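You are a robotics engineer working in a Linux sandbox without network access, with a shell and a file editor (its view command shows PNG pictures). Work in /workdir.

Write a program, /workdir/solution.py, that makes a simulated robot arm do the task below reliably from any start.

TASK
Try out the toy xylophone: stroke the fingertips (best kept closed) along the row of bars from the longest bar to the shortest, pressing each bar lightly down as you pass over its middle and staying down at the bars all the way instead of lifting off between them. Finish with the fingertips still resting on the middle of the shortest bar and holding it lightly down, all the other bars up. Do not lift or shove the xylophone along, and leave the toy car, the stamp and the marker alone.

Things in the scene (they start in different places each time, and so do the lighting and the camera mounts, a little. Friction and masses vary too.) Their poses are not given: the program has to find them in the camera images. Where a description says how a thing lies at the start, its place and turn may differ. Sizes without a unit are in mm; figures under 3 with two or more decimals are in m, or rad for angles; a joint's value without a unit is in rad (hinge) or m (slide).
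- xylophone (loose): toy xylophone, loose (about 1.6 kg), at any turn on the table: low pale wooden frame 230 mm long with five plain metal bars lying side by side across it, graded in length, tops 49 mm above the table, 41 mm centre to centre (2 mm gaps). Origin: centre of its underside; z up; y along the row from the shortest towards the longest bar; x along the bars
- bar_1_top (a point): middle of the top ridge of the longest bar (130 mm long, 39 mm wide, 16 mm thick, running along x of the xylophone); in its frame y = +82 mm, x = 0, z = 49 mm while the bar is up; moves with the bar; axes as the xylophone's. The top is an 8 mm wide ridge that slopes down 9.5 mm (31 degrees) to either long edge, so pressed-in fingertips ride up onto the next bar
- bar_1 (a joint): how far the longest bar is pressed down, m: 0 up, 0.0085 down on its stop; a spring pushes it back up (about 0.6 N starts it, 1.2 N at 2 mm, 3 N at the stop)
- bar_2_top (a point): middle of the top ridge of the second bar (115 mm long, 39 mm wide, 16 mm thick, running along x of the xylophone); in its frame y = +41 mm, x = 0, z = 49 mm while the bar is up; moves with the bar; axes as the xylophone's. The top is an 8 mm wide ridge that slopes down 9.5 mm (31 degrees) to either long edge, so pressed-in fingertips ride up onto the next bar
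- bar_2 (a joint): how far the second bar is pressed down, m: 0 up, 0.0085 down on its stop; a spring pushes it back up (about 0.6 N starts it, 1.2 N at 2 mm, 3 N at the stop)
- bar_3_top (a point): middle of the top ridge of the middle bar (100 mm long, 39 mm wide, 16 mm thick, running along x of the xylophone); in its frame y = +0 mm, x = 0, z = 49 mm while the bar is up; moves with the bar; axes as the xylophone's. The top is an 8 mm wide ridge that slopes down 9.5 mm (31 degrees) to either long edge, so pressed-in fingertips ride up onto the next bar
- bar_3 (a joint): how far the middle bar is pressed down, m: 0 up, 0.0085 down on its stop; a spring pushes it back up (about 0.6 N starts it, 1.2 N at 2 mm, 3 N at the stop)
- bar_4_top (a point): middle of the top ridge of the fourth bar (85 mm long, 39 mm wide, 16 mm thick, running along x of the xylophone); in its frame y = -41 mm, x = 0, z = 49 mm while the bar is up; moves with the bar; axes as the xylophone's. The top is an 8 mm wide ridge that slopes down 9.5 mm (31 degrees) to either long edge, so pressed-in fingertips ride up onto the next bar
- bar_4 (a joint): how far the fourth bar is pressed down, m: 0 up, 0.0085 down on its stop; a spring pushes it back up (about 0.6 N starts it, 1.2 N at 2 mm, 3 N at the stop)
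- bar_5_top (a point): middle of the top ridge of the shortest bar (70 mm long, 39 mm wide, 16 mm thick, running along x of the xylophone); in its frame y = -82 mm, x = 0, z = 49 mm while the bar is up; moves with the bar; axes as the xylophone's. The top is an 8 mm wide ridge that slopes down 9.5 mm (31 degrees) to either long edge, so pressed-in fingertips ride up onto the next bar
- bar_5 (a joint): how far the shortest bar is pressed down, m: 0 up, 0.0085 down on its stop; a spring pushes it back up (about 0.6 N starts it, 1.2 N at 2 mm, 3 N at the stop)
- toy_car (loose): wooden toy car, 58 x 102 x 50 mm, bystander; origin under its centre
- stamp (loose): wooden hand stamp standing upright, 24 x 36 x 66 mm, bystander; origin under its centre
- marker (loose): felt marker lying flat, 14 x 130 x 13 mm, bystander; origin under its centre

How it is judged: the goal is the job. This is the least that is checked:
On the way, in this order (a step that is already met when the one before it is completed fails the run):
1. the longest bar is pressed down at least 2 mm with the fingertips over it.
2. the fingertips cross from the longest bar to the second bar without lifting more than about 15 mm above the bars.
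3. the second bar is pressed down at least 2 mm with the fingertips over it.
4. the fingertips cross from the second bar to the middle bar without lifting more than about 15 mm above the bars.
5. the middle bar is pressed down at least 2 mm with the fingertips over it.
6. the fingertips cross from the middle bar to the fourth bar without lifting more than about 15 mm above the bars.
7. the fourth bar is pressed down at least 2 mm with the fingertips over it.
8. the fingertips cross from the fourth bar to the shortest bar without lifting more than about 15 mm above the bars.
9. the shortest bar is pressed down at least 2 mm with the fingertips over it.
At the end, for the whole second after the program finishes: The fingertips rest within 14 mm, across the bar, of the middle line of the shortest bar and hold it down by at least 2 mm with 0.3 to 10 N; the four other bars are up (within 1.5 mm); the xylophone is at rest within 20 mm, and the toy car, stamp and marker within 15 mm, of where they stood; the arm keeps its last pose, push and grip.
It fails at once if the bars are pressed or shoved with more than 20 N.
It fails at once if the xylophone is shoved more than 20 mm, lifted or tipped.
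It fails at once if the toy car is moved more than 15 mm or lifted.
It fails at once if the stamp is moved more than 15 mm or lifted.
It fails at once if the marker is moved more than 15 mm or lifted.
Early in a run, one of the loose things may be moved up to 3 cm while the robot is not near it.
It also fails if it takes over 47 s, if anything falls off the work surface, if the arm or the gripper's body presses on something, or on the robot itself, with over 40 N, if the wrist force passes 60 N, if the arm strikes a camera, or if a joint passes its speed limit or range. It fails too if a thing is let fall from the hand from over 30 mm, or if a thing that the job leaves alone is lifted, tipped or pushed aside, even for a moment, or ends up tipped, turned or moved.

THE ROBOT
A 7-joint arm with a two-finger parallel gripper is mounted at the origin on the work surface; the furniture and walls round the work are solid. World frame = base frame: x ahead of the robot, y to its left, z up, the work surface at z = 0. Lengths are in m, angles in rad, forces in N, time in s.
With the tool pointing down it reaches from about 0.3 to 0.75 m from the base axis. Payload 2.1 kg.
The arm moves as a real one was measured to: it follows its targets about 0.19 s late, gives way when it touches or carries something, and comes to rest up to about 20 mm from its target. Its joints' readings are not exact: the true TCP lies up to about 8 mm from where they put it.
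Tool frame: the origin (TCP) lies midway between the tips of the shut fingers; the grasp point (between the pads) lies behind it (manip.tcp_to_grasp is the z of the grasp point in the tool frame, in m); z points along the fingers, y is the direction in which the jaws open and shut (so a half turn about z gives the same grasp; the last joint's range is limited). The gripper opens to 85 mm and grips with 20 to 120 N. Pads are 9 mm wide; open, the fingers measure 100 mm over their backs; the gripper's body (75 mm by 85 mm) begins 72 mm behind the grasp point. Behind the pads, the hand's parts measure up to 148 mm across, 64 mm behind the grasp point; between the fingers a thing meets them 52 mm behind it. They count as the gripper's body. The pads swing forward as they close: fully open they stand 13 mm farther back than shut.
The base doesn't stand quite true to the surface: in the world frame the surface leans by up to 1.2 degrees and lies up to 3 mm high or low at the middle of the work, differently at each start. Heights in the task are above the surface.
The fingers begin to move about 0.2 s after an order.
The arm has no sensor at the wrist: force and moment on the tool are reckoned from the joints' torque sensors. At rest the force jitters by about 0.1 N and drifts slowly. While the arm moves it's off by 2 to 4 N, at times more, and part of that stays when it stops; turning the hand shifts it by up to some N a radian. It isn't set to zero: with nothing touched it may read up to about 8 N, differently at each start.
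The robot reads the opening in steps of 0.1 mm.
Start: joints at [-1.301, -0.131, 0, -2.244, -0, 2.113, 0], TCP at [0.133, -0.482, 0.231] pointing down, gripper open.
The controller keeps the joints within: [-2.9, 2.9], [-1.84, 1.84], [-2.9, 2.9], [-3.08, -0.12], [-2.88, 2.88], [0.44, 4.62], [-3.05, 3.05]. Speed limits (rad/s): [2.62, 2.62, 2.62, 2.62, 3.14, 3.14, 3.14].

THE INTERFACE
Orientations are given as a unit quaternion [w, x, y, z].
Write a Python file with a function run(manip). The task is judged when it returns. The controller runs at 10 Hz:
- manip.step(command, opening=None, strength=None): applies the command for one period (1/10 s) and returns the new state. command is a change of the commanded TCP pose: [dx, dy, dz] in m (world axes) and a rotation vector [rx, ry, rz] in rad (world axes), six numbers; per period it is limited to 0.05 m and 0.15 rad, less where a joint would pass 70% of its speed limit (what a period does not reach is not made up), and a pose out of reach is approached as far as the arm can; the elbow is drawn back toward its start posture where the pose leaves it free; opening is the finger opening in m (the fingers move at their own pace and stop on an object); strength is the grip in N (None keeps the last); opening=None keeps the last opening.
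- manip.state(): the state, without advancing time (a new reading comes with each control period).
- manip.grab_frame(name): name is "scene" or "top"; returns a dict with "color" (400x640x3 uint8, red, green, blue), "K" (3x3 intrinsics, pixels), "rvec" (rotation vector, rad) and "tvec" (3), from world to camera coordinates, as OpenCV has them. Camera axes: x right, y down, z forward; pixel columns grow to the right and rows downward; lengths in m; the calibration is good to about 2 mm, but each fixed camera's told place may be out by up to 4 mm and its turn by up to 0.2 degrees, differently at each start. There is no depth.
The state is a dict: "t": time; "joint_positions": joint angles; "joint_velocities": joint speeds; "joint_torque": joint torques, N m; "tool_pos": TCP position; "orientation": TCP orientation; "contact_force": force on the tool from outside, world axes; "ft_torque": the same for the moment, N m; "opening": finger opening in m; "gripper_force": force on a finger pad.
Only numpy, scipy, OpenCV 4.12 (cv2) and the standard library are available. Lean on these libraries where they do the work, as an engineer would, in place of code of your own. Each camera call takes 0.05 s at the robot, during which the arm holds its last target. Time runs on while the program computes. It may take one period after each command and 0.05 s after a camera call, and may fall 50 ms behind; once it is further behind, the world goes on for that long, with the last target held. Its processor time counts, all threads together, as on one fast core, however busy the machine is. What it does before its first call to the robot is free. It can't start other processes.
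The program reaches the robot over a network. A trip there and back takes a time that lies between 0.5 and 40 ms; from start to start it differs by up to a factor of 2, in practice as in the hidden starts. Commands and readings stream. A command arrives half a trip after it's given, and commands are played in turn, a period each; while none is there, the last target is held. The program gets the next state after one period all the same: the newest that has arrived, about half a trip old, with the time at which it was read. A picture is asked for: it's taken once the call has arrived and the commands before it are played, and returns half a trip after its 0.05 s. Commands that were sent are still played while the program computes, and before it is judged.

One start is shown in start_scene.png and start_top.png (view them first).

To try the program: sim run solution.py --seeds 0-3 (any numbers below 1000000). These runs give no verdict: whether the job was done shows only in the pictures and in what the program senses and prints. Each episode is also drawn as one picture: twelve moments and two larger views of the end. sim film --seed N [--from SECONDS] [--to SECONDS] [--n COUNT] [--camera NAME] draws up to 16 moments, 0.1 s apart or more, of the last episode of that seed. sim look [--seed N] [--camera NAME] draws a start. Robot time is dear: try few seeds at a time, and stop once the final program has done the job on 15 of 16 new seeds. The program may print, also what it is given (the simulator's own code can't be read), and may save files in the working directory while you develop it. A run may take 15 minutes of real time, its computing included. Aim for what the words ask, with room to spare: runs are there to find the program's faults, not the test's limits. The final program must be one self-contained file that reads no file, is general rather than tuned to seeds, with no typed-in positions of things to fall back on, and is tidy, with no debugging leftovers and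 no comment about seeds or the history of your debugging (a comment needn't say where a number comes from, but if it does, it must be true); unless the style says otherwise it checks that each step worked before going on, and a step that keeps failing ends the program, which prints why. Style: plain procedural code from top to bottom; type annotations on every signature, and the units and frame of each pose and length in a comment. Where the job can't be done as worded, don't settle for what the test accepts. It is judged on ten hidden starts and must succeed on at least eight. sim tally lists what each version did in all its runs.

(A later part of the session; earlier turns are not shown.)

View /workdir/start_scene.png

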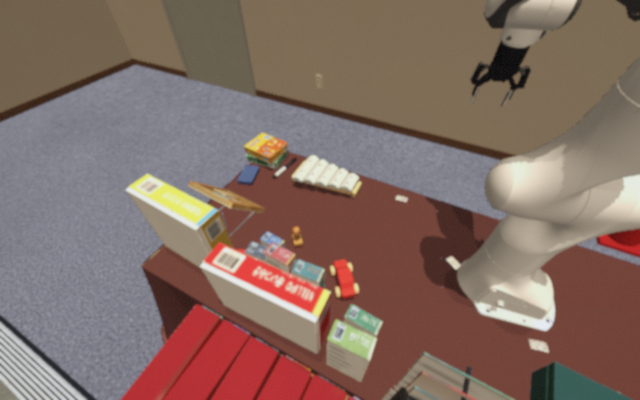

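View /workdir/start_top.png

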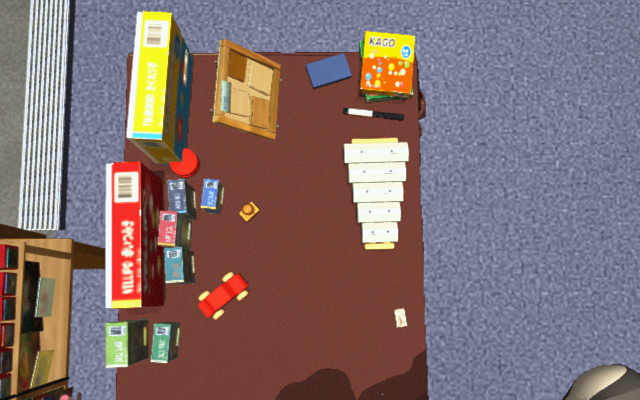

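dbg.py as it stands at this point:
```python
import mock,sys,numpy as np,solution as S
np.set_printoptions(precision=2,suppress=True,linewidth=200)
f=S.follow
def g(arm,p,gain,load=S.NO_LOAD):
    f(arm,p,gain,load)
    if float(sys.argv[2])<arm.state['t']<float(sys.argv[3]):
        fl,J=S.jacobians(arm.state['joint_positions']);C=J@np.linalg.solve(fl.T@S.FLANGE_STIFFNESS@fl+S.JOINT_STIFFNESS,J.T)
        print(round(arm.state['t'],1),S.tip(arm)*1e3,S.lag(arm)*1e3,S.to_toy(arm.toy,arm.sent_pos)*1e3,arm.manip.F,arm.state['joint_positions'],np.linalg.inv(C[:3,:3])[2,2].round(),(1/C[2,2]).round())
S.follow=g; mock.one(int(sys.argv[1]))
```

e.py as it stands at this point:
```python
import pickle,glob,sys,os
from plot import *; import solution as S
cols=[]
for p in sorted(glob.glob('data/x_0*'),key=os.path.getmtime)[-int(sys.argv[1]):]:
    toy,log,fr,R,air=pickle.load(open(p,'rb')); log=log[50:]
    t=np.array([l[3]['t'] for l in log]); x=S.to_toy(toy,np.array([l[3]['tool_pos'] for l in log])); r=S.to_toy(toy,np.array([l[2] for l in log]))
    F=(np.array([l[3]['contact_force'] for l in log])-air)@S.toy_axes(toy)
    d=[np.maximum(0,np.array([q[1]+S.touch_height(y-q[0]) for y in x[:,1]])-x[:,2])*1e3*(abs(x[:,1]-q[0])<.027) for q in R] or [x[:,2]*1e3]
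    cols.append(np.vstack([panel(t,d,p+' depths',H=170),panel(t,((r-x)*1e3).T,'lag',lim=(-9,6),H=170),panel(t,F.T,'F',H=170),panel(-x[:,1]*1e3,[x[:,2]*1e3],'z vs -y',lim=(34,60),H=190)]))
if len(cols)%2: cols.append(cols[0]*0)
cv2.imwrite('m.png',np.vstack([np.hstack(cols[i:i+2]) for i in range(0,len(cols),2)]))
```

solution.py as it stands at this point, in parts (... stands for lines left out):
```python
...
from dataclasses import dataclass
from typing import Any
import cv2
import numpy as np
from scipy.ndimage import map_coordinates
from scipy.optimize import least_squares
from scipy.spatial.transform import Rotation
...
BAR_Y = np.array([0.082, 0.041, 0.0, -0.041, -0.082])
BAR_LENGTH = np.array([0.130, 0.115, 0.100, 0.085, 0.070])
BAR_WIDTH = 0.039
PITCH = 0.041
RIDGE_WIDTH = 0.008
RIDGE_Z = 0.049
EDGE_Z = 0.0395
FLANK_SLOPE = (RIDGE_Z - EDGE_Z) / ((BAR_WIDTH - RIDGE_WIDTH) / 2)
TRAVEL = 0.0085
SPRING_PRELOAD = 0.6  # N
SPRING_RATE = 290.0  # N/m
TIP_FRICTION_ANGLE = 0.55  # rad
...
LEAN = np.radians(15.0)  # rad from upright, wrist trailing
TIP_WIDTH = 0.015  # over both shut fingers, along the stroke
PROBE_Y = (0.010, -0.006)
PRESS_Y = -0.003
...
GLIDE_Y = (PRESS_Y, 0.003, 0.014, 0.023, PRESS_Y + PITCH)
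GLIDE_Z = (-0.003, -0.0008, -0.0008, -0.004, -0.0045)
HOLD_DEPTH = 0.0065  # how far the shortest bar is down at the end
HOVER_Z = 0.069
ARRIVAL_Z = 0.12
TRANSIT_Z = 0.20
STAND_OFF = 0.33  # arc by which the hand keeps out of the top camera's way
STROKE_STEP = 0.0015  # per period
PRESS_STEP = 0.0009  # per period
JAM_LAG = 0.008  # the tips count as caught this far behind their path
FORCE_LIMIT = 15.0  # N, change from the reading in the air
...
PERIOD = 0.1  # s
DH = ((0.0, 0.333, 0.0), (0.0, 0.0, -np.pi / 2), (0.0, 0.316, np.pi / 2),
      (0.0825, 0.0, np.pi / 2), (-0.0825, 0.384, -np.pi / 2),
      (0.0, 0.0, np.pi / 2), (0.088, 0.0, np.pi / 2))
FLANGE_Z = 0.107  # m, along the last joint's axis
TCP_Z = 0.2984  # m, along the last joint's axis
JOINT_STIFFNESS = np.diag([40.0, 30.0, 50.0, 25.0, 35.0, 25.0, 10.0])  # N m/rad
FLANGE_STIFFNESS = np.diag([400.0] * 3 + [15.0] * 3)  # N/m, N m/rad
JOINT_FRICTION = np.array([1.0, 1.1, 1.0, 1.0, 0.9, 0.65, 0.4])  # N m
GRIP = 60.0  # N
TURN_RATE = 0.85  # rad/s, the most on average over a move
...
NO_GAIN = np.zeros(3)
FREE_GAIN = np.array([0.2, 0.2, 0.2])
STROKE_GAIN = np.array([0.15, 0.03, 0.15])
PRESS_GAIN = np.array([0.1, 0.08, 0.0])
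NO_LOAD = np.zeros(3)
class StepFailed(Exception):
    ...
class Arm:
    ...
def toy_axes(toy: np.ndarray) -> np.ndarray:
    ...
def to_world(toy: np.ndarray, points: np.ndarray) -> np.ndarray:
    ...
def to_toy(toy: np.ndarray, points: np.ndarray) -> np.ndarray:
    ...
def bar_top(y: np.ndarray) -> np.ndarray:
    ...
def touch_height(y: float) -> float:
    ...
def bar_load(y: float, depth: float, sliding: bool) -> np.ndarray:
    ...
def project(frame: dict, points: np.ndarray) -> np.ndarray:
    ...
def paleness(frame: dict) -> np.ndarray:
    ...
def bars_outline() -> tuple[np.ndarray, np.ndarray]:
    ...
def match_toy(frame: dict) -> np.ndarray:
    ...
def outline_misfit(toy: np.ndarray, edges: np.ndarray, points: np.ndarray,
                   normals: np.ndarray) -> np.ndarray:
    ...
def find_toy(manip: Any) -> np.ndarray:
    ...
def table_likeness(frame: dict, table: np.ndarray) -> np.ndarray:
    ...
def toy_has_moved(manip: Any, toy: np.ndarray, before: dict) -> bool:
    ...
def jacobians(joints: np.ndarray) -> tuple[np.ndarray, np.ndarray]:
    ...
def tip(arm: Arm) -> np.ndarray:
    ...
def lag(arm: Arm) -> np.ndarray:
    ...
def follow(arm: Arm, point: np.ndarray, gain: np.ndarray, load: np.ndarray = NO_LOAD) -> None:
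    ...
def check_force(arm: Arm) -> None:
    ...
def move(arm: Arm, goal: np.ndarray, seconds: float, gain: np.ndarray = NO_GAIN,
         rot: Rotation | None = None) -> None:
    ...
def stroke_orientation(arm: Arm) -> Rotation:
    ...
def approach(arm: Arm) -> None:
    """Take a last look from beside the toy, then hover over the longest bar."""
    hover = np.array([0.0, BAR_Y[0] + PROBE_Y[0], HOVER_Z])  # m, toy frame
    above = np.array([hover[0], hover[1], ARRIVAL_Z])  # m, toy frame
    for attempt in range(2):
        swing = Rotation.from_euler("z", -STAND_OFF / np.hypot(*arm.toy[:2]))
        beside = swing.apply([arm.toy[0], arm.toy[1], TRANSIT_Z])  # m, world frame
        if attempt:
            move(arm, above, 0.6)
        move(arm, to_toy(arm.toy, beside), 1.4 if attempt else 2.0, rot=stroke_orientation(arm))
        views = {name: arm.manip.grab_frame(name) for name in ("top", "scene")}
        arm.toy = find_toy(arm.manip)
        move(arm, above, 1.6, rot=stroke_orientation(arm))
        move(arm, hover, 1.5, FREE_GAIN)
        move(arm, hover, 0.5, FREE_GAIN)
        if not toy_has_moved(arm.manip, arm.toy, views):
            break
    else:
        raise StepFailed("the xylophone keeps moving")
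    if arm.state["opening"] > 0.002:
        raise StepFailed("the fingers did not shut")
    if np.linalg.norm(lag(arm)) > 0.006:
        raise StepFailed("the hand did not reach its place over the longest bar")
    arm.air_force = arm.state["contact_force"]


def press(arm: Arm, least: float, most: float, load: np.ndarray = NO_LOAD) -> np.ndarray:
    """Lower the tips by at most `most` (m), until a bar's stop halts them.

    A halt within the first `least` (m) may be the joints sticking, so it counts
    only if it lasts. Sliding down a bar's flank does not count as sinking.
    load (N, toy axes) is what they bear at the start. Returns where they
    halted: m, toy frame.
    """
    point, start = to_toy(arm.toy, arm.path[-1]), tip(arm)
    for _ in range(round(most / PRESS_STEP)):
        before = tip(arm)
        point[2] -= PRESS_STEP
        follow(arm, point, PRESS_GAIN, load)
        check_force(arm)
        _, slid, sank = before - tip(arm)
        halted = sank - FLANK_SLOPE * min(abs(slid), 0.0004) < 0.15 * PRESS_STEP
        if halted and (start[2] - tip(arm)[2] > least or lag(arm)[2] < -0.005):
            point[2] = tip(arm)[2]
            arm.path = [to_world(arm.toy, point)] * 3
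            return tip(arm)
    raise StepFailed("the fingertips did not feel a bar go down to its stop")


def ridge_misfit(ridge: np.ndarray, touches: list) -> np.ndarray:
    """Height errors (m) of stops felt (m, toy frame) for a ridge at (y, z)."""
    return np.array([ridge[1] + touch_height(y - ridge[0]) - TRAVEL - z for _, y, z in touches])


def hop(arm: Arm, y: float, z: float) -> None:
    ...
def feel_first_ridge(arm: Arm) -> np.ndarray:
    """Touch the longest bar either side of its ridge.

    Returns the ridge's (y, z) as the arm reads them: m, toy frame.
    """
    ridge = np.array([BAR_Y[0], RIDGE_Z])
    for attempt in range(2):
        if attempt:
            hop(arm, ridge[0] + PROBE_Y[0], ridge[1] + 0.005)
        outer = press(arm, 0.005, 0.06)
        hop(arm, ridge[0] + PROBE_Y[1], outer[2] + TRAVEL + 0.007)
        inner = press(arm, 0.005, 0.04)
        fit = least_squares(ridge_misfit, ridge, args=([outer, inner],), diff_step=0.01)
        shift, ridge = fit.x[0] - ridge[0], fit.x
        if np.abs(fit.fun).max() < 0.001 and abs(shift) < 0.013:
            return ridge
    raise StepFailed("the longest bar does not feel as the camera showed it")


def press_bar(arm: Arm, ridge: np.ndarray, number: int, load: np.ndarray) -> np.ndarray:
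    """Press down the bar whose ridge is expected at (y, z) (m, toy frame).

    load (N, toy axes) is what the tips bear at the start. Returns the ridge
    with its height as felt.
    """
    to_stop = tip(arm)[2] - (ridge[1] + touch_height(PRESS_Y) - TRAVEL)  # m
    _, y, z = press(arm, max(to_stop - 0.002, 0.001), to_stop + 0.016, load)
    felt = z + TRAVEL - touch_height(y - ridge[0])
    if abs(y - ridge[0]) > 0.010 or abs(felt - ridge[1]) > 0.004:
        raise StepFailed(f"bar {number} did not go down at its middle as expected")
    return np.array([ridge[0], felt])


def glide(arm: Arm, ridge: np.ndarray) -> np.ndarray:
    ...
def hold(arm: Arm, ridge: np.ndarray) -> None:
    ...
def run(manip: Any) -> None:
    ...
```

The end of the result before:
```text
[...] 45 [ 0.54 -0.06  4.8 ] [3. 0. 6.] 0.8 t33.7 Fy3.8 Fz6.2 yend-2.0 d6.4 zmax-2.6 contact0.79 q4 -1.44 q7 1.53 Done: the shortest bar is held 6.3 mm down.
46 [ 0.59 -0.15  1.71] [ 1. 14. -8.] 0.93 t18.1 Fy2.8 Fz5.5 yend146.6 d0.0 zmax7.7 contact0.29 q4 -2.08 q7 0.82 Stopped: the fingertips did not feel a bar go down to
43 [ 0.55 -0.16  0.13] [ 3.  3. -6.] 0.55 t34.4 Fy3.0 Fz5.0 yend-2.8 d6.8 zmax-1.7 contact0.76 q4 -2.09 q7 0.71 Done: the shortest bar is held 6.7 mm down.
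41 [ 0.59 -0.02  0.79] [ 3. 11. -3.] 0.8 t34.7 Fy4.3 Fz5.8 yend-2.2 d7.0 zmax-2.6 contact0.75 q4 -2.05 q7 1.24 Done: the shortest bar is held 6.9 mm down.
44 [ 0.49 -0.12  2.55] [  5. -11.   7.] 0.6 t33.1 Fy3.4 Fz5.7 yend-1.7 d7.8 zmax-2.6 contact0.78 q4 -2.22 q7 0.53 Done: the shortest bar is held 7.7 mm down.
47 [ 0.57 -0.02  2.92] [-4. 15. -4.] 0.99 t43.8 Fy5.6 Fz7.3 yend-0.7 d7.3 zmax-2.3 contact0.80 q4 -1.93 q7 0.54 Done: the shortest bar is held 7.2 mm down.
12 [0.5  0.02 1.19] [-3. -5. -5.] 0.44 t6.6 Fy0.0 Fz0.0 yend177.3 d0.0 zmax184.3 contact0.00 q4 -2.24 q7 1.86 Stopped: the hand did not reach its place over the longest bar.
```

```bash
cd /workdir; export OMP_NUM_THREADS=1; python3 dbg.py 30 8.5 16 | cut -c1-110 | awk 'NR%2==0'; python3 dbg.py 28 9 16 | cut -c1-110| awk 'NR%3==0'; python3 dbg.py 12 3 6.6 | awk 'NR%3==0'
```

```bash
cd /workdir; for s in $(seq 4 63); do p=$(sim look --seed $s --camera top | awk '{print $2}'); mv $p data/look_$s.png; done; cat > lay.py <<'E'
import glob,pickle,cv2,numpy as np,solution as S
f=pickle.load(open(sorted(glob.glob('data/p_*'))[1],'rb'))[0]['top']
class M:
    def grab_frame(s,n): return f
for s in range(4,64):
    f['color']=cv2.imread(f'data/look_{s}.png')[...,::-1].copy()
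    try: t=S.find_toy(M()); b=S.to_world(t,np.array([0,.082,0])); w=S.to_world(t,np.array([0,.16,0])); print(s,t.round(2),'bar1',b[:2].round(2),'wrist r %.2f y %.2f'%(np.hypot(*w[:2]),w[1]))
    except S.StepFailed: print(s,'FAIL')
E
python3 lay.py
```

```text
8.7 [ 0.91 91.48 49.43] [-0.91  0.52 -3.83] [ 9.85 90.84 43.59] [-0.35  0.57  2.67] [-0.15  0.03  0.17 -2.65 -
8.9 [ 0.97 91.48 48.2 ] [-0.97  0.52 -4.4 ] [ 9.72 90.96 41.78] [-0.39  0.63  3.03] [-0.14  0.04  0.16 -2.65 -
9.1 [ 1.56 91.52 48.01] [-1.56  0.48  0.06] [-1.56 98.01 56.94] [-0.52  0.21  4.01] [-0.14  0.04  0.16 -2.65 -
9.3 [ 1.69 92.85 52.42] [-1.69 -0.88 -3.58] [-1.8  99.89 62.12] [-0.22 -0.24  1.72] [-0.13  0.02  0.15 -2.65 -
9.5 [ 2.55 95.14 57.78] [-2.55 -3.38 -3.68] [ -1.51 100.37  68.62] [0. 0. 0.] [-0.11  0.01  0.15 -2.65 -0.59  
9.7 [ 3.24 96.59 62.03] [-3.24 -5.08 -1.37] [-0.67 97.49 71.73] [0. 0. 0.] [-0.1  -0.    0.15 -2.65 -0.57  2.7
9.9 [ 1.61 92.09 63.97] [-1.61 -0.7  -0.4 ] [ 7.44 83.89 63.48] [0. 0. 0.] [-0.1  -0.01  0.14 -2.65 -0.57  2.7
10.1 [-1.04 85.05 64.15] [ 1.04  5.12 -0.57] [ 6.99 81.03 63.23] [0. 0. 0.] [-0.1  -0.01  0.12 -2.65 -0.57  2.
10.3 [-2.42 82.84 63.52] [2.42 4.05 0.06] [ 7.25 79.04 63.08] [0. 0. 0.] [-0.1  -0.01  0.11 -2.65 -0.57  2.73 
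10.5 [-2.4  81.39 63.38] [2.4  1.21 0.19] [ 7.94 76.64 63.17] [0. 0. 0.] [-0.1  -0.    0.11 -2.65 -0.57  2.73 
10.7 [-1.37 78.98 63.62] [ 1.37 -0.33 -0.04] [ 8.24 74.69 63.41] [0. 0. 0.] [-0.1   0.    0.1  -2.64 -0.57  2.
10.9 [-0.19 78.02 63.72] [ 0.19 -1.71 -0.14] [10.   76.56 61.83] [0. 0. 0.] [-0.09  0.    0.1  -2.64 -0.57  2.
11.1 [ 0.59 78.1  62.61] [-0.59 -2.1   0.07] [ 9.82 76.06 60.01] [0. 0. 0.] [-0.09  0.01  0.09 -2.64 -0.58  2.
11.3 [ 0.27 77.98 60.32] [-0.27 -1.98  0.56] [ 9.84 75.71 58.22] [0. 0. 0.] [-0.08  0.01  0.08 -2.64 -0.59  2.
11.5 [-0.17 77.71 58.44] [ 0.17 -1.71  0.64] [10.04 75.39 56.44] [0. 0. 0.] [-0.08  0.02  0.08 -2.64 -0.59  2.
11.7 [-0.2  77.6  56.74] [ 0.2  -1.6   0.53] [10.23 75.14 54.65] [0. 0. 0.] [-0.08  0.02  0.07 -2.64 -0.6   2.
11.9 [ 0.2  77.03 55.58] [-0.2  -1.03 -0.11] [10.27 74.97 52.83] [-0.09 -0.1   0.69] [-0.07  0.03  0.07 -2.64 
12.1 [ 0.51 77.38 55.64] [-0.51 -1.38 -0.06] [-0.22 85.87 65.03] [-0.1  -1.04  0.73] [-0.07  0.03  0.07 -2.64 
12.3 [ 1.77 80.7  58.72] [-1.77 -4.51 -0.81] [-0.12 86.9  70.23] [0. 0. 0.] [-0.06  0.02  0.07 -2.64 -0.59  2.
12.5 [ 3.06 82.68 63.47] [-3.06 -6.05 -0.34] [-0.02 86.86 74.41] [0. 0. 0.] [-0.05  0.01  0.07 -2.64 -0.57  2.
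12.7 [ 3.43 81.71 67.53] [-3.43 -4.73 -0.22] [ 6.22 74.37 68.91] [0. 0. 0.] [-0.05 -0.    0.07 -2.64 -0.56  2.
12.9 [ 0.48 76.46 67.8 ] [-0.48  0.36  0.13] [ 7.86 70.42 67.48] [0. 0. 0.] [-0.05 -0.    0.05 -2.64 -0.56  2.
13.1 [-1.51 72.26 68.05] [ 1.51  2.95 -0.12] [ 7.78 68.42 67.42] [0. 0. 0.] [-0.05 -0.    0.04 -2.64 -0.56  2.
13.3 [-1.23 70.66 68.11] [ 1.23  1.84 -0.18] [ 8.35 66.64 67.36] [0. 0. 0.] [-0.05 -0.    0.04 -2.63 -0.56  2.
13.5 [-0.61 69.   68.08] [ 0.61  0.56 -0.16] [ 8.54 64.96 67.4 ] [0. 0. 0.] [-0.05  0.    0.04 -2.63 -0.56  2.
13.7 [-0.32 67.55 68.09] [ 0.32 -0.23 -0.16] [ 7.17 67.07 68.97] [0. 0. 0.] [-0.05  0.    0.03 -2.63 -0.56  2.
13.9 [ 0.48 67.68 67.89] [-0.48 -1.2   0.03] [ 8.9  65.36 65.05] [0. 0. 0.] [-0.05  0.01  0.03 -2.63 -0.56  2.
14.1 [ 1.19 67.98 65.79] [-1.19 -1.5   0.34] [ 8.5  65.18 63.22] [0. 0. 0.] [-0.05  0.01  0.03 -2.63 -0.56  2.
14.3 [ 0.71 67.74 63.64] [-0.71 -1.26  0.68] [ 8.53 64.87 61.45] [0. 0. 0.] [-0.05  0.02  0.03 -2.63 -0.57  2.
14.5 [ 0.38 67.59 61.86] [-0.38 -1.11  0.67] [ 8.66 64.63 59.68] [0. 0. 0.] [-0.05  0.02  0.03 -2.63 -0.57  2.
14.7 [ 0.13 67.58 60.08] [-0.13 -1.1   0.64] [ 8.8  64.41 57.9 ] [0. 0. 0.] [-0.05  0.03  0.03 -2.63 -0.58  2.
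14.9 [-0.13 67.59 58.26] [ 0.13 -1.11  0.67] [ 8.98 64.2  56.12] [0. 0. 0.] [-0.05  0.03  0.03 -2.63 -0.59  2.
15.1 [-0.39 67.62 56.43] [ 0.39 -1.14  0.7 ] [ 9.21 64.   54.33] [0. 0. 0.] [-0.05  0.04  0.02 -2.63 -0.59  2.
15.3 [-0.42 67.51 54.67] [ 0.42 -1.03  0.65] [ 9.45 63.83 52.53] [0. 0. 0.] [-0.05  0.04  0.02 -2.62 -0.6   2.
15.5 [-0.24 67.26 52.94] [ 0.24 -0.78  0.59] [ 9.57 63.78 50.71] [0. 0. 0.] [-0.05  0.05  0.02 -2.62 -0.61  2.
15.7 [-0.15 67.11 51.13] [ 0.15 -0.63  0.6 ] [ 9.66 63.78 48.9 ] [0. 0. 0.] [-0.05  0.05  0.02 -2.62 -0.61  2.
15.9 [ 0.1  67.06 49.73] [-0.1  -0.58  0.2 ] [ 9.77 63.77 47.09] [-0.15  0.3   1.17] [-0.05  0.06  0.02 -2.62 
Stopped: bar 1 did not go down at its middle as expected.
9.3 [-0.16 92.59 39.27] [ 0.16 -0.59 -0.87] [-3.28 96.47 35.36] [0. 0. 0.] [-0.03  0.86  0.08 -1.25 -0.08  1.8
9.6 [-0.14 92.59 36.6 ] [ 0.14 -0.59 -0.9 ] [-3.26 96.46 32.68] [-0.    0.01  0.64] [-0.02  0.86  0.08 -1.25 -
9.9 [-0.14 92.6  35.6 ] [ 0.14 -0.6  -2.6 ] [-3.24 96.38 29.99] [-0.01 -0.11  0.93] [-0.02  0.87  0.07 -1.25 -
10.2 [-0.14 92.61 33.69] [ 0.14 -0.61 -3.39] [-3.22 96.37 27.3 ] [-0.02 -0.13  1.49] [-0.02  0.87  0.07 -1.25 
10.5 [-0.14 92.61 32.01] [ 0.14 -0.61 -4.41] [-3.19 96.32 24.61] [-0.03 -0.19  1.97] [-0.01  0.87  0.06 -1.25 
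10.8 [-0.14 92.61 30.28] [ 0.14 -0.61 -5.38] [-3.16 96.28 21.93] [-0.04 -0.23  2.48] [-0.01  0.87  0.06 -1.25 
11.1 [-0.14 92.62 28.55] [ 0.14 -0.62 -6.35] [-3.14 96.24 19.24] [-0.05 -0.28  2.97] [-0.01  0.88  0.06 -1.25 
11.4 [-0.16 92.65 28.16] [ 0.16 -0.65 -0.03] [-4.32 89.21 36.78] [ 0.19 -0.55  4.7 ] [-0.01  0.88  0.06 -1.25 
11.7 [-0.6  92.62 36.84] [ 0.6  -0.5  -5.79] [-5.56 91.24 45.85] [0. 0. 0.] [-0.01  0.86  0.05 -1.25 -0.05  1.
12.0 [-1.52 92.   42.32] [ 1.52  0.51 -1.61] [-4.26 90.26 51.55] [0. 0. 0.] [-0.01  0.85  0.05 -1.25 -0.05  1.
12.3 [ 0.02 91.28 44.41] [-0.02  1.02 -0.77] [-2.2  88.02 47.13] [0. 0. 0.] [-0.    0.85  0.04 -1.26 -0.05  1.
12.6 [ 0.16 87.05 42.91] [-0.16  0.72  0.72] [-3.12 82.04 47.04] [0. 0. 0.] [-0.    0.83  0.04 -1.29 -0.05  1.
12.9 [-0.03 81.99 43.35] [ 0.03 -1.13  0.28] [-2.89 76.37 47.48] [0. 0. 0.] [-0.    0.81  0.04 -1.33 -0.05  1.
13.2 [-0.05 79.47 44.75] [ 0.05 -3.13 -1.12] [-2.74 79.03 40.95] [0.12 1.74 0.6 ] [-0.    0.79  0.04 -1.36 -0.
13.5 [-0.04 79.47 43.8 ] [ 0.04 -3.47 -1.97] [-2.91 78.01 38.23] [0.01 1.65 0.89] [ 0.    0.79  0.04 -1.36 -0.
13.8 [-0.03 79.44 42.35] [ 0.03 -3.44 -3.21] [-2.93 77.42 35.56] [-0.08  1.94  1.32] [ 0.    0.79  0.04 -1.36 
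14.1 [-0.03 79.42 40.64] [ 0.03 -3.42 -4.21] [-2.94 76.72 32.88] [-0.1   2.12  1.81] [ 0.    0.79  0.04 -1.36 
14.4 [-0.03 79.4  38.96] [ 0.03 -3.4  -5.23] [-2.92 76.   30.19] [-0.11  2.31  2.31] [ 0.    0.8   0.04 -1.36 
14.7 [-0.03 79.38 37.28] [ 0.03 -3.38 -6.25] [-2.89 75.29 27.5 ] [-0.12  2.5   2.8 ] [ 0.    0.8   0.03 -1.36 
15.0 [-0.02 79.38 36.27] [ 0.02 -3.38 -7.94] [-2.87 74.57 24.81] [-0.13  2.48  4.95] [ 0.    0.8   0.03 -1.37 
15.3 [-0.26 79.31 43.53] [ 0.26 -3.14 -5.56] [-5.88 71.73 57.42] [0.33 2.95 1.03] [ 0.    0.79  0.03 -1.36 -0.
15.6 [-1.88 72.08 60.25] [ 1.88  5.98 -3.04] [-4.97 73.53 76.75] [0. 0. 0.] [ 0.    0.77  0.03 -1.36 -0.03  1.
15.9 [-0.56 73.94 72.02] [ 0.56  5.44 -1.48] [-1.32 72.52 73.37] [0. 0. 0.] [ 0.01  0.75  0.03 -1.35 -0.03  1.
3.3 [-319.53  -26.47  194.9 ] [-0.1  -2.24  4.33] [-292.67  -17.2   194.42] [0. 0. 0.] [-0.65 -0.25  0.03 -2.56  0.08  2.55 -1.86] 606.0 459.0
3.6 [-271.99  -11.21  181.37] [-3.48 -0.82  6.92] [-219.57   10.05  176.57] [0. 0. 0.] [-0.6  -0.3   0.08 -2.65  0.08  2.59 -1.79] 653.0 471.0
3.9 [-175.13   20.53  160.07] [-17.72  -1.36   7.74] [-123.43   45.61  153.59] [0. 0. 0.] [-0.5  -0.38  0.22 -2.78  0.13  2.66 -1.59] 764.0 493.0
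4.2 [-82.48  60.26 137.74] [-17.14  -5.87   6.95] [-40.04  74.9  126.67] [0. 0. 0.] [-0.39 -0.41  0.39 -2.86  0.15  2.71 -1.33] 914.0 522.0
4.5 [-20.05  87.88 122.07] [-7.15 -6.15  4.67] [  5.5   87.55 118.44] [0. 0. 0.] [-0.34 -0.38  0.55 -2.86  0.15  2.75 -1.12] 1033.0 546.0
4.8 [ -4.08  92.62 116.5 ] [ 4.08 -0.62  3.5 ] [ -1.04  88.04 114.21] [0. 0. 0.] [-0.34 -0.35  0.58 -2.85  0.1   2.76 -1.05] 1060.0 555.0
5.1 [ -5.35  89.71 112.98] [5.35 2.29 2.15] [  1.75  88.89 105.48] [0. 0. 0.] [-0.34 -0.33  0.57 -2.85  0.05  2.78 -1.01] 1067.0 555.0
5.4 [ -1.12  89.74 102.31] [1.12 2.26 0.07] [ 4.74 90.92 90.92] [0. 0. 0.] [-0.34 -0.29  0.57 -2.85 -0.01  2.82 -0.95] 1112.0 564.0
5.7 [ 3.52 93.93 86.68] [-3.52 -1.93 -0.06] [ 5.06 92.37 76.63] [0. 0. 0.] [-0.34 -0.23  0.56 -2.86 -0.09  2.87 -0.88] 1198.0 583.0
6.0 [ 3.14 94.89 74.42] [-3.14 -2.89 -0.55] [ 6.02 88.87 69.96] [0. 0. 0.] [-0.36 -0.19  0.55 -2.86 -0.18  2.91 -0.82] 1268.0 600.0
6.3 [-2.54 92.52 69.79] [ 2.54 -0.52 -0.79] [ 3.4  87.34 70.76] [0. 0. 0.] [-0.36 -0.17  0.53 -2.86 -0.23  2.93 -0.8 ] 1267.0 605.0
6.6 [-5.99 90.52 70.  ] [ 5.99  1.48 -1.  ] [ 7.62 88.3  69.94] [0. 0. 0.] [-0.35 -0.17  0.51 -2.86 -0.26  2.93 -0.77] 1244.0 601.0
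```

```text
4 [ 0.45 -0.08  3.93] bar1 [ 0.51 -0.14] wrist r 0.59 y -0.19
5 [ 0.56 -0.16  1.6 ] bar1 [ 0.48 -0.17] wrist r 0.43 y -0.17
6 [ 0.53 -0.08  5.68] bar1 [ 0.57 -0.01] wrist r 0.62 y 0.06
7 FAIL
8 [ 0.47 -0.15  1.69] bar1 [ 0.39 -0.16] wrist r 0.35 y -0.17
9 [ 0.5  -0.06  2.42] bar1 [ 0.44 -0.12] wrist r 0.43 y -0.18
10 [ 0.5  -0.03  1.41] bar1 [ 0.42 -0.02] wrist r 0.34 y -0.01
11 [0.5  0.02 3.64] bar1 [ 0.54 -0.05] wrist r 0.58 y -0.12
12 [ 0.54 -0.14  1.22] bar1 [ 0.47 -0.11] wrist r 0.40 y -0.09
13 [ 0.5  -0.17  1.7 ] bar1 [ 0.42 -0.18] wrist r 0.39 y -0.19
14 [ 0.45 -0.02  2.84] bar1 [ 0.43 -0.1 ] wrist r 0.44 y -0.18
15 [ 0.49 -0.06  2.79] bar1 [ 0.47 -0.13] wrist r 0.49 y -0.21
16 [ 0.46 -0.11  5.47] bar1 [ 0.51 -0.06] wrist r 0.57 y -0.00
17 FAIL
18 [ 0.49 -0.06  4.04] bar1 [ 0.56 -0.11] wrist r 0.64 y -0.16
19 [ 0.52 -0.    6.01] bar1 [0.54 0.08] wrist r 0.58 y 0.15
20 [ 0.51 -0.05  0.53] bar1 [0.47 0.02] wrist r 0.44 y 0.09
21 [ 0.49 -0.08  4.02] bar1 [ 0.55 -0.13] wrist r 0.64 y -0.18
22 [ 0.5  -0.08  1.26] bar1 [ 0.43 -0.06] wrist r 0.35 y -0.03
23 [ 0.5  -0.08  4.36] bar1 [ 0.58 -0.11] wrist r 0.67 y -0.14
24 [ 0.45 -0.05  6.12] bar1 [0.46 0.03] wrist r 0.48 y 0.10
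25 [ 0.51 -0.12  5.72] bar1 [ 0.55 -0.05] wrist r 0.60 y 0.01
26 [ 0.53 -0.09  1.39] bar1 [ 0.45 -0.08] wrist r 0.38 y -0.06
27 [ 0.51 -0.06  2.11] bar1 [ 0.44 -0.1 ] wrist r 0.40 y -0.14
28 [ 0.54 -0.12  5.61] bar1 [ 0.59 -0.05] wrist r 0.64 y 0.01
29 [ 0.51 -0.06  4.99] bar1 [ 0.58 -0.04] wrist r 0.66 y -0.02
30 [ 0.5  -0.11  4.44] bar1 [ 0.58 -0.14] wrist r 0.68 y -0.16
31 [ 0.56 -0.12  0.11] bar1 [ 0.55 -0.04] wrist r 0.54 y 0.04
32 [0.5  0.   5.88] bar1 [0.53 0.08] wrist r 0.58 y 0.15
33 [ 0.44 -0.14  4.94] bar1 [ 0.52 -0.12] wrist r 0.61 y -0.10
34 [ 0.43 -0.08  3.01] bar1 [ 0.42 -0.16] wrist r 0.48 y -0.24
35 [0.47 0.02 3.78] bar1 [ 0.52 -0.04] wrist r 0.57 y -0.10
36 [ 0.48 -0.1   5.86] bar1 [ 0.52 -0.02] wrist r 0.55 y 0.05
37 [ 0.53 -0.05  1.54] bar1 [ 0.45 -0.04] wrist r 0.37 y -0.04
38 [ 0.52 -0.09  1.27] bar1 [ 0.44 -0.07] wrist r 0.37 y -0.04
39 [ 0.5  -0.1   5.06] bar1 [ 0.58 -0.07] wrist r 0.65 y -0.04
40 [ 0.55 -0.11  5.58] bar1 [ 0.61 -0.05] wrist r 0.66 y 0.01
41 [ 0.48 -0.04  2.53] bar1 [ 0.44 -0.1 ] wrist r 0.43 y -0.17
42 [ 0.48 -0.12  1.41] bar1 [ 0.4 -0.1] wrist r 0.34 y -0.09
43 [ 0.55 -0.13  2.43] bar1 [ 0.49 -0.2 ] wrist r 0.51 y -0.26
44 [ 0.49 -0.06  2.83] bar1 [ 0.46 -0.13] wrist r 0.48 y -0.21
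45 [ 0.5  -0.11  1.99] bar1 [ 0.43 -0.14] wrist r 0.40 y -0.18
46 [ 0.56 -0.12  0.04] bar1 [ 0.56 -0.04] wrist r 0.56 y 0.04
47 FAIL
48 [ 0.5  -0.11  1.6 ] bar1 [ 0.42 -0.11] wrist r 0.36 y -0.11
49 [0.52 0.   1.23] bar1 [0.45 0.03] wrist r 0.38 y 0.05
50 [ 0.52 -0.09  3.31] bar1 [ 0.53 -0.17] wrist r 0.60 y -0.25
51 [ 0.53 -0.07  4.73] bar1 [ 0.61 -0.07] wrist r 0.69 y -0.07
52 [ 0.54 -0.12  2.57] bar1 [ 0.5  -0.19] wrist r 0.52 y -0.26
53 [0.5  0.01 3.47] bar1 [ 0.53 -0.06] wrist r 0.57 y -0.14
54 [ 0.5  -0.07  5.35] bar1 [ 0.57 -0.02] wrist r 0.63 y 0.03
55 [ 0.55 -0.02  4.64] bar1 [ 0.63 -0.03] wrist r 0.71 y -0.04
56 [ 0.5  -0.11  1.67] bar1 [ 0.42 -0.12] wrist r 0.36 y -0.13
57 [ 0.49 -0.04  5.97] bar1 [0.51 0.04] wrist r 0.55 y 0.11
58 [ 0.53 -0.09  3.48] bar1 [ 0.56 -0.17] wrist r 0.63 y -0.25
59 [ 0.53 -0.03  4.48] bar1 [ 0.61 -0.05] wrist r 0.69 y -0.07
60 FAIL
61 [ 0.46 -0.17  4.93] bar1 [ 0.54 -0.16] wrist r 0.63 y -0.14
62 [ 0.51 -0.04  5.33] bar1 [0.57 0.  ] wrist r 0.64 y 0.05
63 [ 0.44 -0.07  2.84] bar1 [ 0.41 -0.14] wrist r 0.45 y -0.22
```

```bash
cd /workdir; python3 - <<'E'
s=open('solution.py').read()
def rep(a,b):
    global s
    assert s.count(a)==1,a
    s=s.replace(a,b)
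a=s.index('def press(arm'); b=s.index('def ridge_misfit')
s=s[:a]+'''def press(arm: Arm, reach: float, stop_z: float = -np.inf,
          load: np.ndarray = NO_LOAD) -> np.ndarray:
    """Lower the tips by at most reach (m), until a bar's stop halts them.

    First contact and sticking joints also halt them briefly, so a halt counts
    only if it lasts or comes near stop_z, the height expected (m, toy frame).
    load (N, toy axes) is what the tips bear at the start. Returns where they
    halted: m, toy frame.
    """
    point, start_z, halts = to_toy(arm.toy, arm.path[-1]), tip(arm)[2], 0
    for _ in range(round(reach / PRESS_STEP)):
        before = tip(arm)
        point[2] -= PRESS_STEP
        follow(arm, point, PRESS_GAIN, load)
        check_force(arm)
        _, y, z = tip(arm)
        down_flank = FLANK_SLOPE * min(abs(y - before[1]), 0.0004)
        halts = halts + 1 if before[2] - z - down_flank < 0.15 * PRESS_STEP else 0
        lasting = halts >= 3 and z < start_z - 0.0015 and lag(arm)[2] < -0.003
        if lasting or (halts and z < stop_z + 0.0015):
            arm.path = [to_world(arm.toy, np.array([point[0], point[1], z]))] * 3
            return tip(arm)
    raise StepFailed("the fingertips did not feel a bar go down to its stop")


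'''+s[b:]
rep('press(arm, 0.005, 0.06)','press(arm, 0.06)');rep('press(arm, 0.005, 0.04)','press(arm, 0.04)')
rep('outer[2] + TRAVEL + 0.007','outer[2] + TRAVEL + 0.009')
rep('''args=([outer, inner],), diff_step=0.01)''','''args=([outer, inner],), diff_step=0.01,
                            bounds=(ridge - [0.016, 0.03], ridge + [0.016, 0.03]))''')
rep('''    to_stop = tip(arm)[2] - (ridge[1] + touch_height(PRESS_Y) - TRAVEL)  # m
    _, y, z = press(arm, max(to_stop - 0.002, 0.001), to_stop + 0.016, load)
''','''    _, y, z = press(arm, 0.025, ridge[1] + touch_height(PRESS_Y) - TRAVEL, load)
''')
rep('np.linalg.norm(lag(arm)) > 0.006','np.linalg.norm(lag(arm)) > 0.010')
open('solution.py','w').write(s)
import cv2,numpy as np
I=[cv2.imread(f'data/look_{i}.png') for i in(7,17,47,60)]
cv2.imwrite('m2.png',np.vstack([np.hstack(I[:2]),np.hstack(I[2:])]))
E
export OMP_NUM_THREADS=1; python3 mock.py 0 64 | cut -c1-165 | awk '/Stopped/ || /Fz([7-9]|1[0-9])/ || / t4/ || /Fy[6-9]/'; cat solution.py wrap.txt > logged.py; for s in 0 8 10 49; do sim run logged.py --seeds $s | grep -v -e drawn -e '^1 run'; done; python3 e.py 4
```

View /workdir/m.png

View /workdir/m2.png

```text
8 [0.51 0.03 2.  ] [ 3. 12. -2.] 0.63 t34.5 Fy4.2 Fz7.6 yend-2.4 d6.2 zmax-2.9 contact0.75 q4 -2.24 q7 0.92 Done: the shortest bar is held 6.1 mm down.
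5 [ 0.57 -0.01  3.24] [ -2. -14.  -2.] 0.38 t43.8 Fy2.3 Fz5.3 yend-1.4 d6.0 zmax-3.0 contact0.79 q4 -1.82 q7 0.77 Done: the shortest bar is held 5.9 mm down.
13 [0.58 0.   5.09] [ -2. -14.   9.] 0.35 t44.0 Fy2.1 Fz5.4 yend-2.0 d6.2 zmax-3.1 contact0.80 q4 -1.27 q7 1.40 Done: the shortest bar is held 6.1 mm down.
2 [ 0.5  -0.11  5.11] [-4.  3.  5.] 0.39 t33.7 Fy1.5 Fz7.4 yend-2.9 d6.6 zmax-3.2 contact0.81 q4 -1.72 q7 1.27 Done: the shortest bar is held 6.5 mm down.
6 [ 0.54 -0.1   2.32] [-1. 16.  3.] 0.6 t44.2 Fy3.3 Fz7.6 yend-2.6 d7.0 zmax-1.9 contact0.77 q4 -2.12 q7 0.29 Done: the shortest bar is held 6.9 mm down.
3 [ 0.48 -0.12  5.03] [  1. -13.  -1.] 0.47 t44.5 Fy2.7 Fz5.6 yend-2.5 d6.9 zmax-3.2 contact0.80 q4 -1.80 q7 1.30 Done: the shortest bar is held 6.8 mm down.
20 [ 0.51 -0.08  0.76] [ 0. -3. -9.] 1.09 t35.1 Fy7.7 Fz6.8 yend-1.5 d8.4 zmax-1.5 contact0.77 q4 -2.24 q7 1.50 Done: the shortest bar is held 8.3 mm down.
28 [0.58 0.01 4.81] [ -5. -14.  -3.] 1.06 t45.1 Fy4.7 Fz5.8 yend-1.7 d6.3 zmax-2.3 contact0.79 q4 -1.21 q7 1.61 Done: the shortest bar is held 6.2 mm down.
21 [ 0.57 -0.05  4.46] [-4.  4. 10.] 0.43 t34.2 Fy2.3 Fz7.8 yend-3.4 d7.1 zmax-3.1 contact0.79 q4 -1.28 q7 1.78 Done: the shortest bar is held 6.9 mm down.
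25 [ 0.49 -0.17  1.36] [ -1. -16.  -6.] 0.94 t44.3 Fy6.2 Fz7.1 yend-2.2 d7.0 zmax0.3 contact0.70 q4 -2.24 q7 1.34 Done: the shortest bar is held 6.9 mm down.
18 [ 0.52 -0.03  1.76] [-4. 15.  1.] 0.78 t42.9 Fy5.7 Fz8.2 yend-2.1 d7.4 zmax-2.3 contact0.74 q4 -2.24 q7 1.13 Done: the shortest bar is held 7.3 mm down.
19 [0.52 0.02 1.72] [-4. -6.  4.] 0.75 t32.9 Fy4.7 Fz7.1 yend-2.2 d7.0 zmax-2.2 contact0.72 q4 -2.24 q7 1.36 Done: the shortest bar is held 7.0 mm down.
27 [ 0.56 -0.11  0.76] [-2. 14.  6.] 0.5 t43.1 Fy3.4 Fz7.4 yend-2.5 d6.8 zmax-3.3 contact0.81 q4 -2.15 q7 1.46 Done: the shortest bar is held 6.7 mm down.
40 [ 0.56 -0.03  5.92] [-4.  6.  8.] 0.6 t34.0 Fy3.3 Fz7.6 yend-2.5 d6.5 zmax-2.8 contact0.79 q4 -1.83 q7 0.81 Done: the shortest bar is held 6.4 mm down.
34 [0.47 0.   1.52] [ 2. -1.  6.] 1.02 t35.4 Fy7.3 Fz8.8 yend-6.3 d6.2 zmax1.3 contact0.67 q4 -2.24 q7 1.76 Done: the shortest bar is held 6.1 mm down.
45 [ 0.54 -0.06  4.8 ] [3. 0. 6.] 0.8 t34.3 Fy3.5 Fz7.6 yend-2.2 d6.4 zmax-2.5 contact0.79 q4 -1.44 q7 1.53 Done: the shortest bar is held 6.2 mm down.
38 [ 0.53 -0.12  4.52] [ 1. 14. -9.] 0.72 t45.6 Fy3.4 Fz6.4 yend-2.5 d6.4 zmax-2.6 contact0.79 q4 -1.39 q7 1.64 Done: the shortest bar is held 6.2 mm down.
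42 [ 0.57 -0.08  5.39] [  2. -13.  10.] 0.94 t42.8 Fy4.5 Fz6.2 yend-1.8 d6.2 zmax-2.6 contact0.78 q4 -1.51 q7 1.10 Done: the shortest bar is held 6.1 mm down.
46 [ 0.59 -0.15  1.71] [ 1. 14. -8.] 0.93 t44.3 Fy5.1 Fz7.0 yend-1.7 d8.0 zmax-2.1 contact0.74 q4 -2.01 q7 0.96 Done: the shortest bar is held 7.9 mm down.
47 [ 0.57 -0.02  2.92] [-4. 15. -4.] 0.99 t45.0 Fy5.5 Fz8.2 yend-1.2 d7.0 zmax-2.2 contact0.80 q4 -1.93 q7 0.54 Done: the shortest bar is held 6.9 mm down.
49 [ 0.52 -0.05  2.46] [  1.   5. -10.] 1.1 t35.2 Fy6.5 Fz6.4 yend-2.0 d7.4 zmax-1.2 contact0.74 q4 -2.20 q7 0.30 Done: the shortest bar is held 7.3 mm down.
60 [ 0.51 -0.16  0.34] [ 5. 12.  1.] 1.09 t34.2 Fy6.3 Fz6.0 yend-2.3 d6.8 zmax-0.9 contact0.74 q4 -2.24 q7 1.10 Done: the shortest bar is held 6.7 mm down.
53 [ 0.47 -0.03  2.08] [  4. -13.   3.] 0.87 t33.7 Fy8.1 Fz7.6 yend-2.3 d8.4 zmax-1.7 contact0.72 q4 -2.24 q7 0.69 Done: the shortest bar is held 8.3 mm down.
61 [ 0.52 -0.02  4.21] [ 2. -2. 10.] 1.06 t35.1 Fy4.3 Fz7.2 yend-2.0 d5.9 zmax-1.4 contact0.78 q4 -1.67 q7 1.64 Done: the shortest bar is held 5.7 mm down.
54 [ 0.5  -0.07  0.5 ] [  1. -13.  -1.] 0.45 t44.6 Fy2.8 Fz6.5 yend-1.5 d7.6 zmax-1.2 contact0.78 q4 -2.24 q7 1.14 Done: the shortest bar is held 7.5 mm down.
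58 [0.51 0.01 1.53] [-3. 11. -7.] 0.45 t35.5 Fy3.6 Fz7.5 yend-2.7 d7.0 zmax-3.0 contact0.76 q4 -2.24 q7 1.97 Done: the shortest bar is held 6.9 mm down.
55 [0.58 0.   1.37] [-3. -0.  5.] 1.06 t33.5 Fy6.9 Fz6.7 yend-1.6 d7.5 zmax-1.0 contact0.72 q4 -2.07 q7 2.23 Done: the shortest bar is held 7.4 mm down.
62 [ 0.55 -0.02  4.9 ] [-2.  6.  9.] 1.01 t34.6 Fy4.5 Fz8.5 yend-1.3 d6.9 zmax-2.6 contact0.83 q4 -1.44 q7 1.52 Done: the shortest bar is held 6.7 mm down.
59 [ 0.55 -0.    0.73] [ -1. -10.  -7.] 1.08 t34.4 Fy6.3 Fz6.2 yend-0.9 d7.1 zmax-2.6 contact0.77 q4 -2.17 q7 1.23 Done: the shortest bar is held 7.0 mm down.
seed 0: ran (36.0 s)
  peaks (forces smoothed over 0.04 s; joint_speed as a share of its limit): {'wrist_N': 8.41, 'joint_speed': 0.16}
  printed:
    1 t 18.0 ridge dy 5.9 z 50.8  tip x 0.4 y -5.1
    2 t 21.7 ridge dy 5.9 z 51.1  tip x -0.0 y -4.5
    3 t 25.2 ridge dy 5.9 z 51.5  tip x 0.2 y -2.1
    4 t 28.7 ridge dy 5.9 z 51.9  tip x 0.4 y -2.6
    5 t 32.3 ridge dy 5.9 z 52.2  tip x 0.3 y -2.6
    Done: the shortest bar is held 7.5 mm down.
    toy [ 0.519 -0.063  2.268] frames 8 drift after [-0.  0.  0.]
seed 8: ran (36.18 s)
  peaks (forces smoothed over 0.04 s; joint_speed as a share of its limit): {'wrist_N': 9.13, 'joint_speed': 0.19}
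  printed:
    1 t 17.9 ridge dy -0.2 z 49.8  tip x 1.7 y -6.0
    2 t 21.5 ridge dy -0.2 z 49.8  tip x 0.3 y -2.2
    3 t 25.1 ridge dy -0.2 z 49.6  tip x 1.2 y -2.3
    4 t 28.8 ridge dy -0.2 z 49.2  tip x 0.3 y -3.9
    5 t 32.5 ridge dy -0.2 z 49.0  tip x -0.0 y -4.2
    Done: the shortest bar is held 6.5 mm down.
    toy [ 0.478 -0.161  1.676] frames 8 drift after [-0.  0. -0.]
seed 10: ran (35.68 s)
  peaks (forces smoothed over 0.04 s; joint_speed as a share of its limit): {'wrist_N': 9.74, 'joint_speed': 0.29}
  printed:
    1 t 17.6 ridge dy 0.3 z 51.0  tip x 1.0 y -4.3
    2 t 21.2 ridge dy 0.3 z 50.7  tip x -1.0 y -2.5
    3 t 24.8 ridge dy 0.3 z 50.4  tip x 0.3 y -2.9
    4 t 28.4 ridge dy 0.3 z 50.0  tip x 0.7 y -2.9
    5 t 32.0 ridge dy 0.3 z 49.6  tip x 0.1 y -2.8
    Done: the shortest bar is held 7.4 mm down.
    toy [ 0.506 -0.056  1.39 ] frames 8 drift after [-0.  0. -0.]
seed 49: ran (37.13 s)
  peaks (forces smoothed over 0.04 s; joint_speed as a share of its limit): {'wrist_N': 8.04, 'joint_speed': 0.34}
  printed:
    1 t 19.0 ridge dy 0.3 z 51.0  tip x -1.0 y -4.8
    2 t 22.6 ridge dy 0.3 z 51.1  tip x -0.8 y -2.8
    3 t 26.2 ridge dy 0.3 z 51.1  tip x 0.3 y -2.7
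    4 t 29.8 ridge dy 0.3 z 51.1  tip x 0.1 y -3.1
    5 t 33.4 ridge dy 0.3 z 51.1  tip x 0.0 y -3.1
    Done: the shortest bar is held 7.5 mm down.
    toy [0.537 0.011 1.272] frames 8 drift after [-0.    0.01 -0.  ]
```

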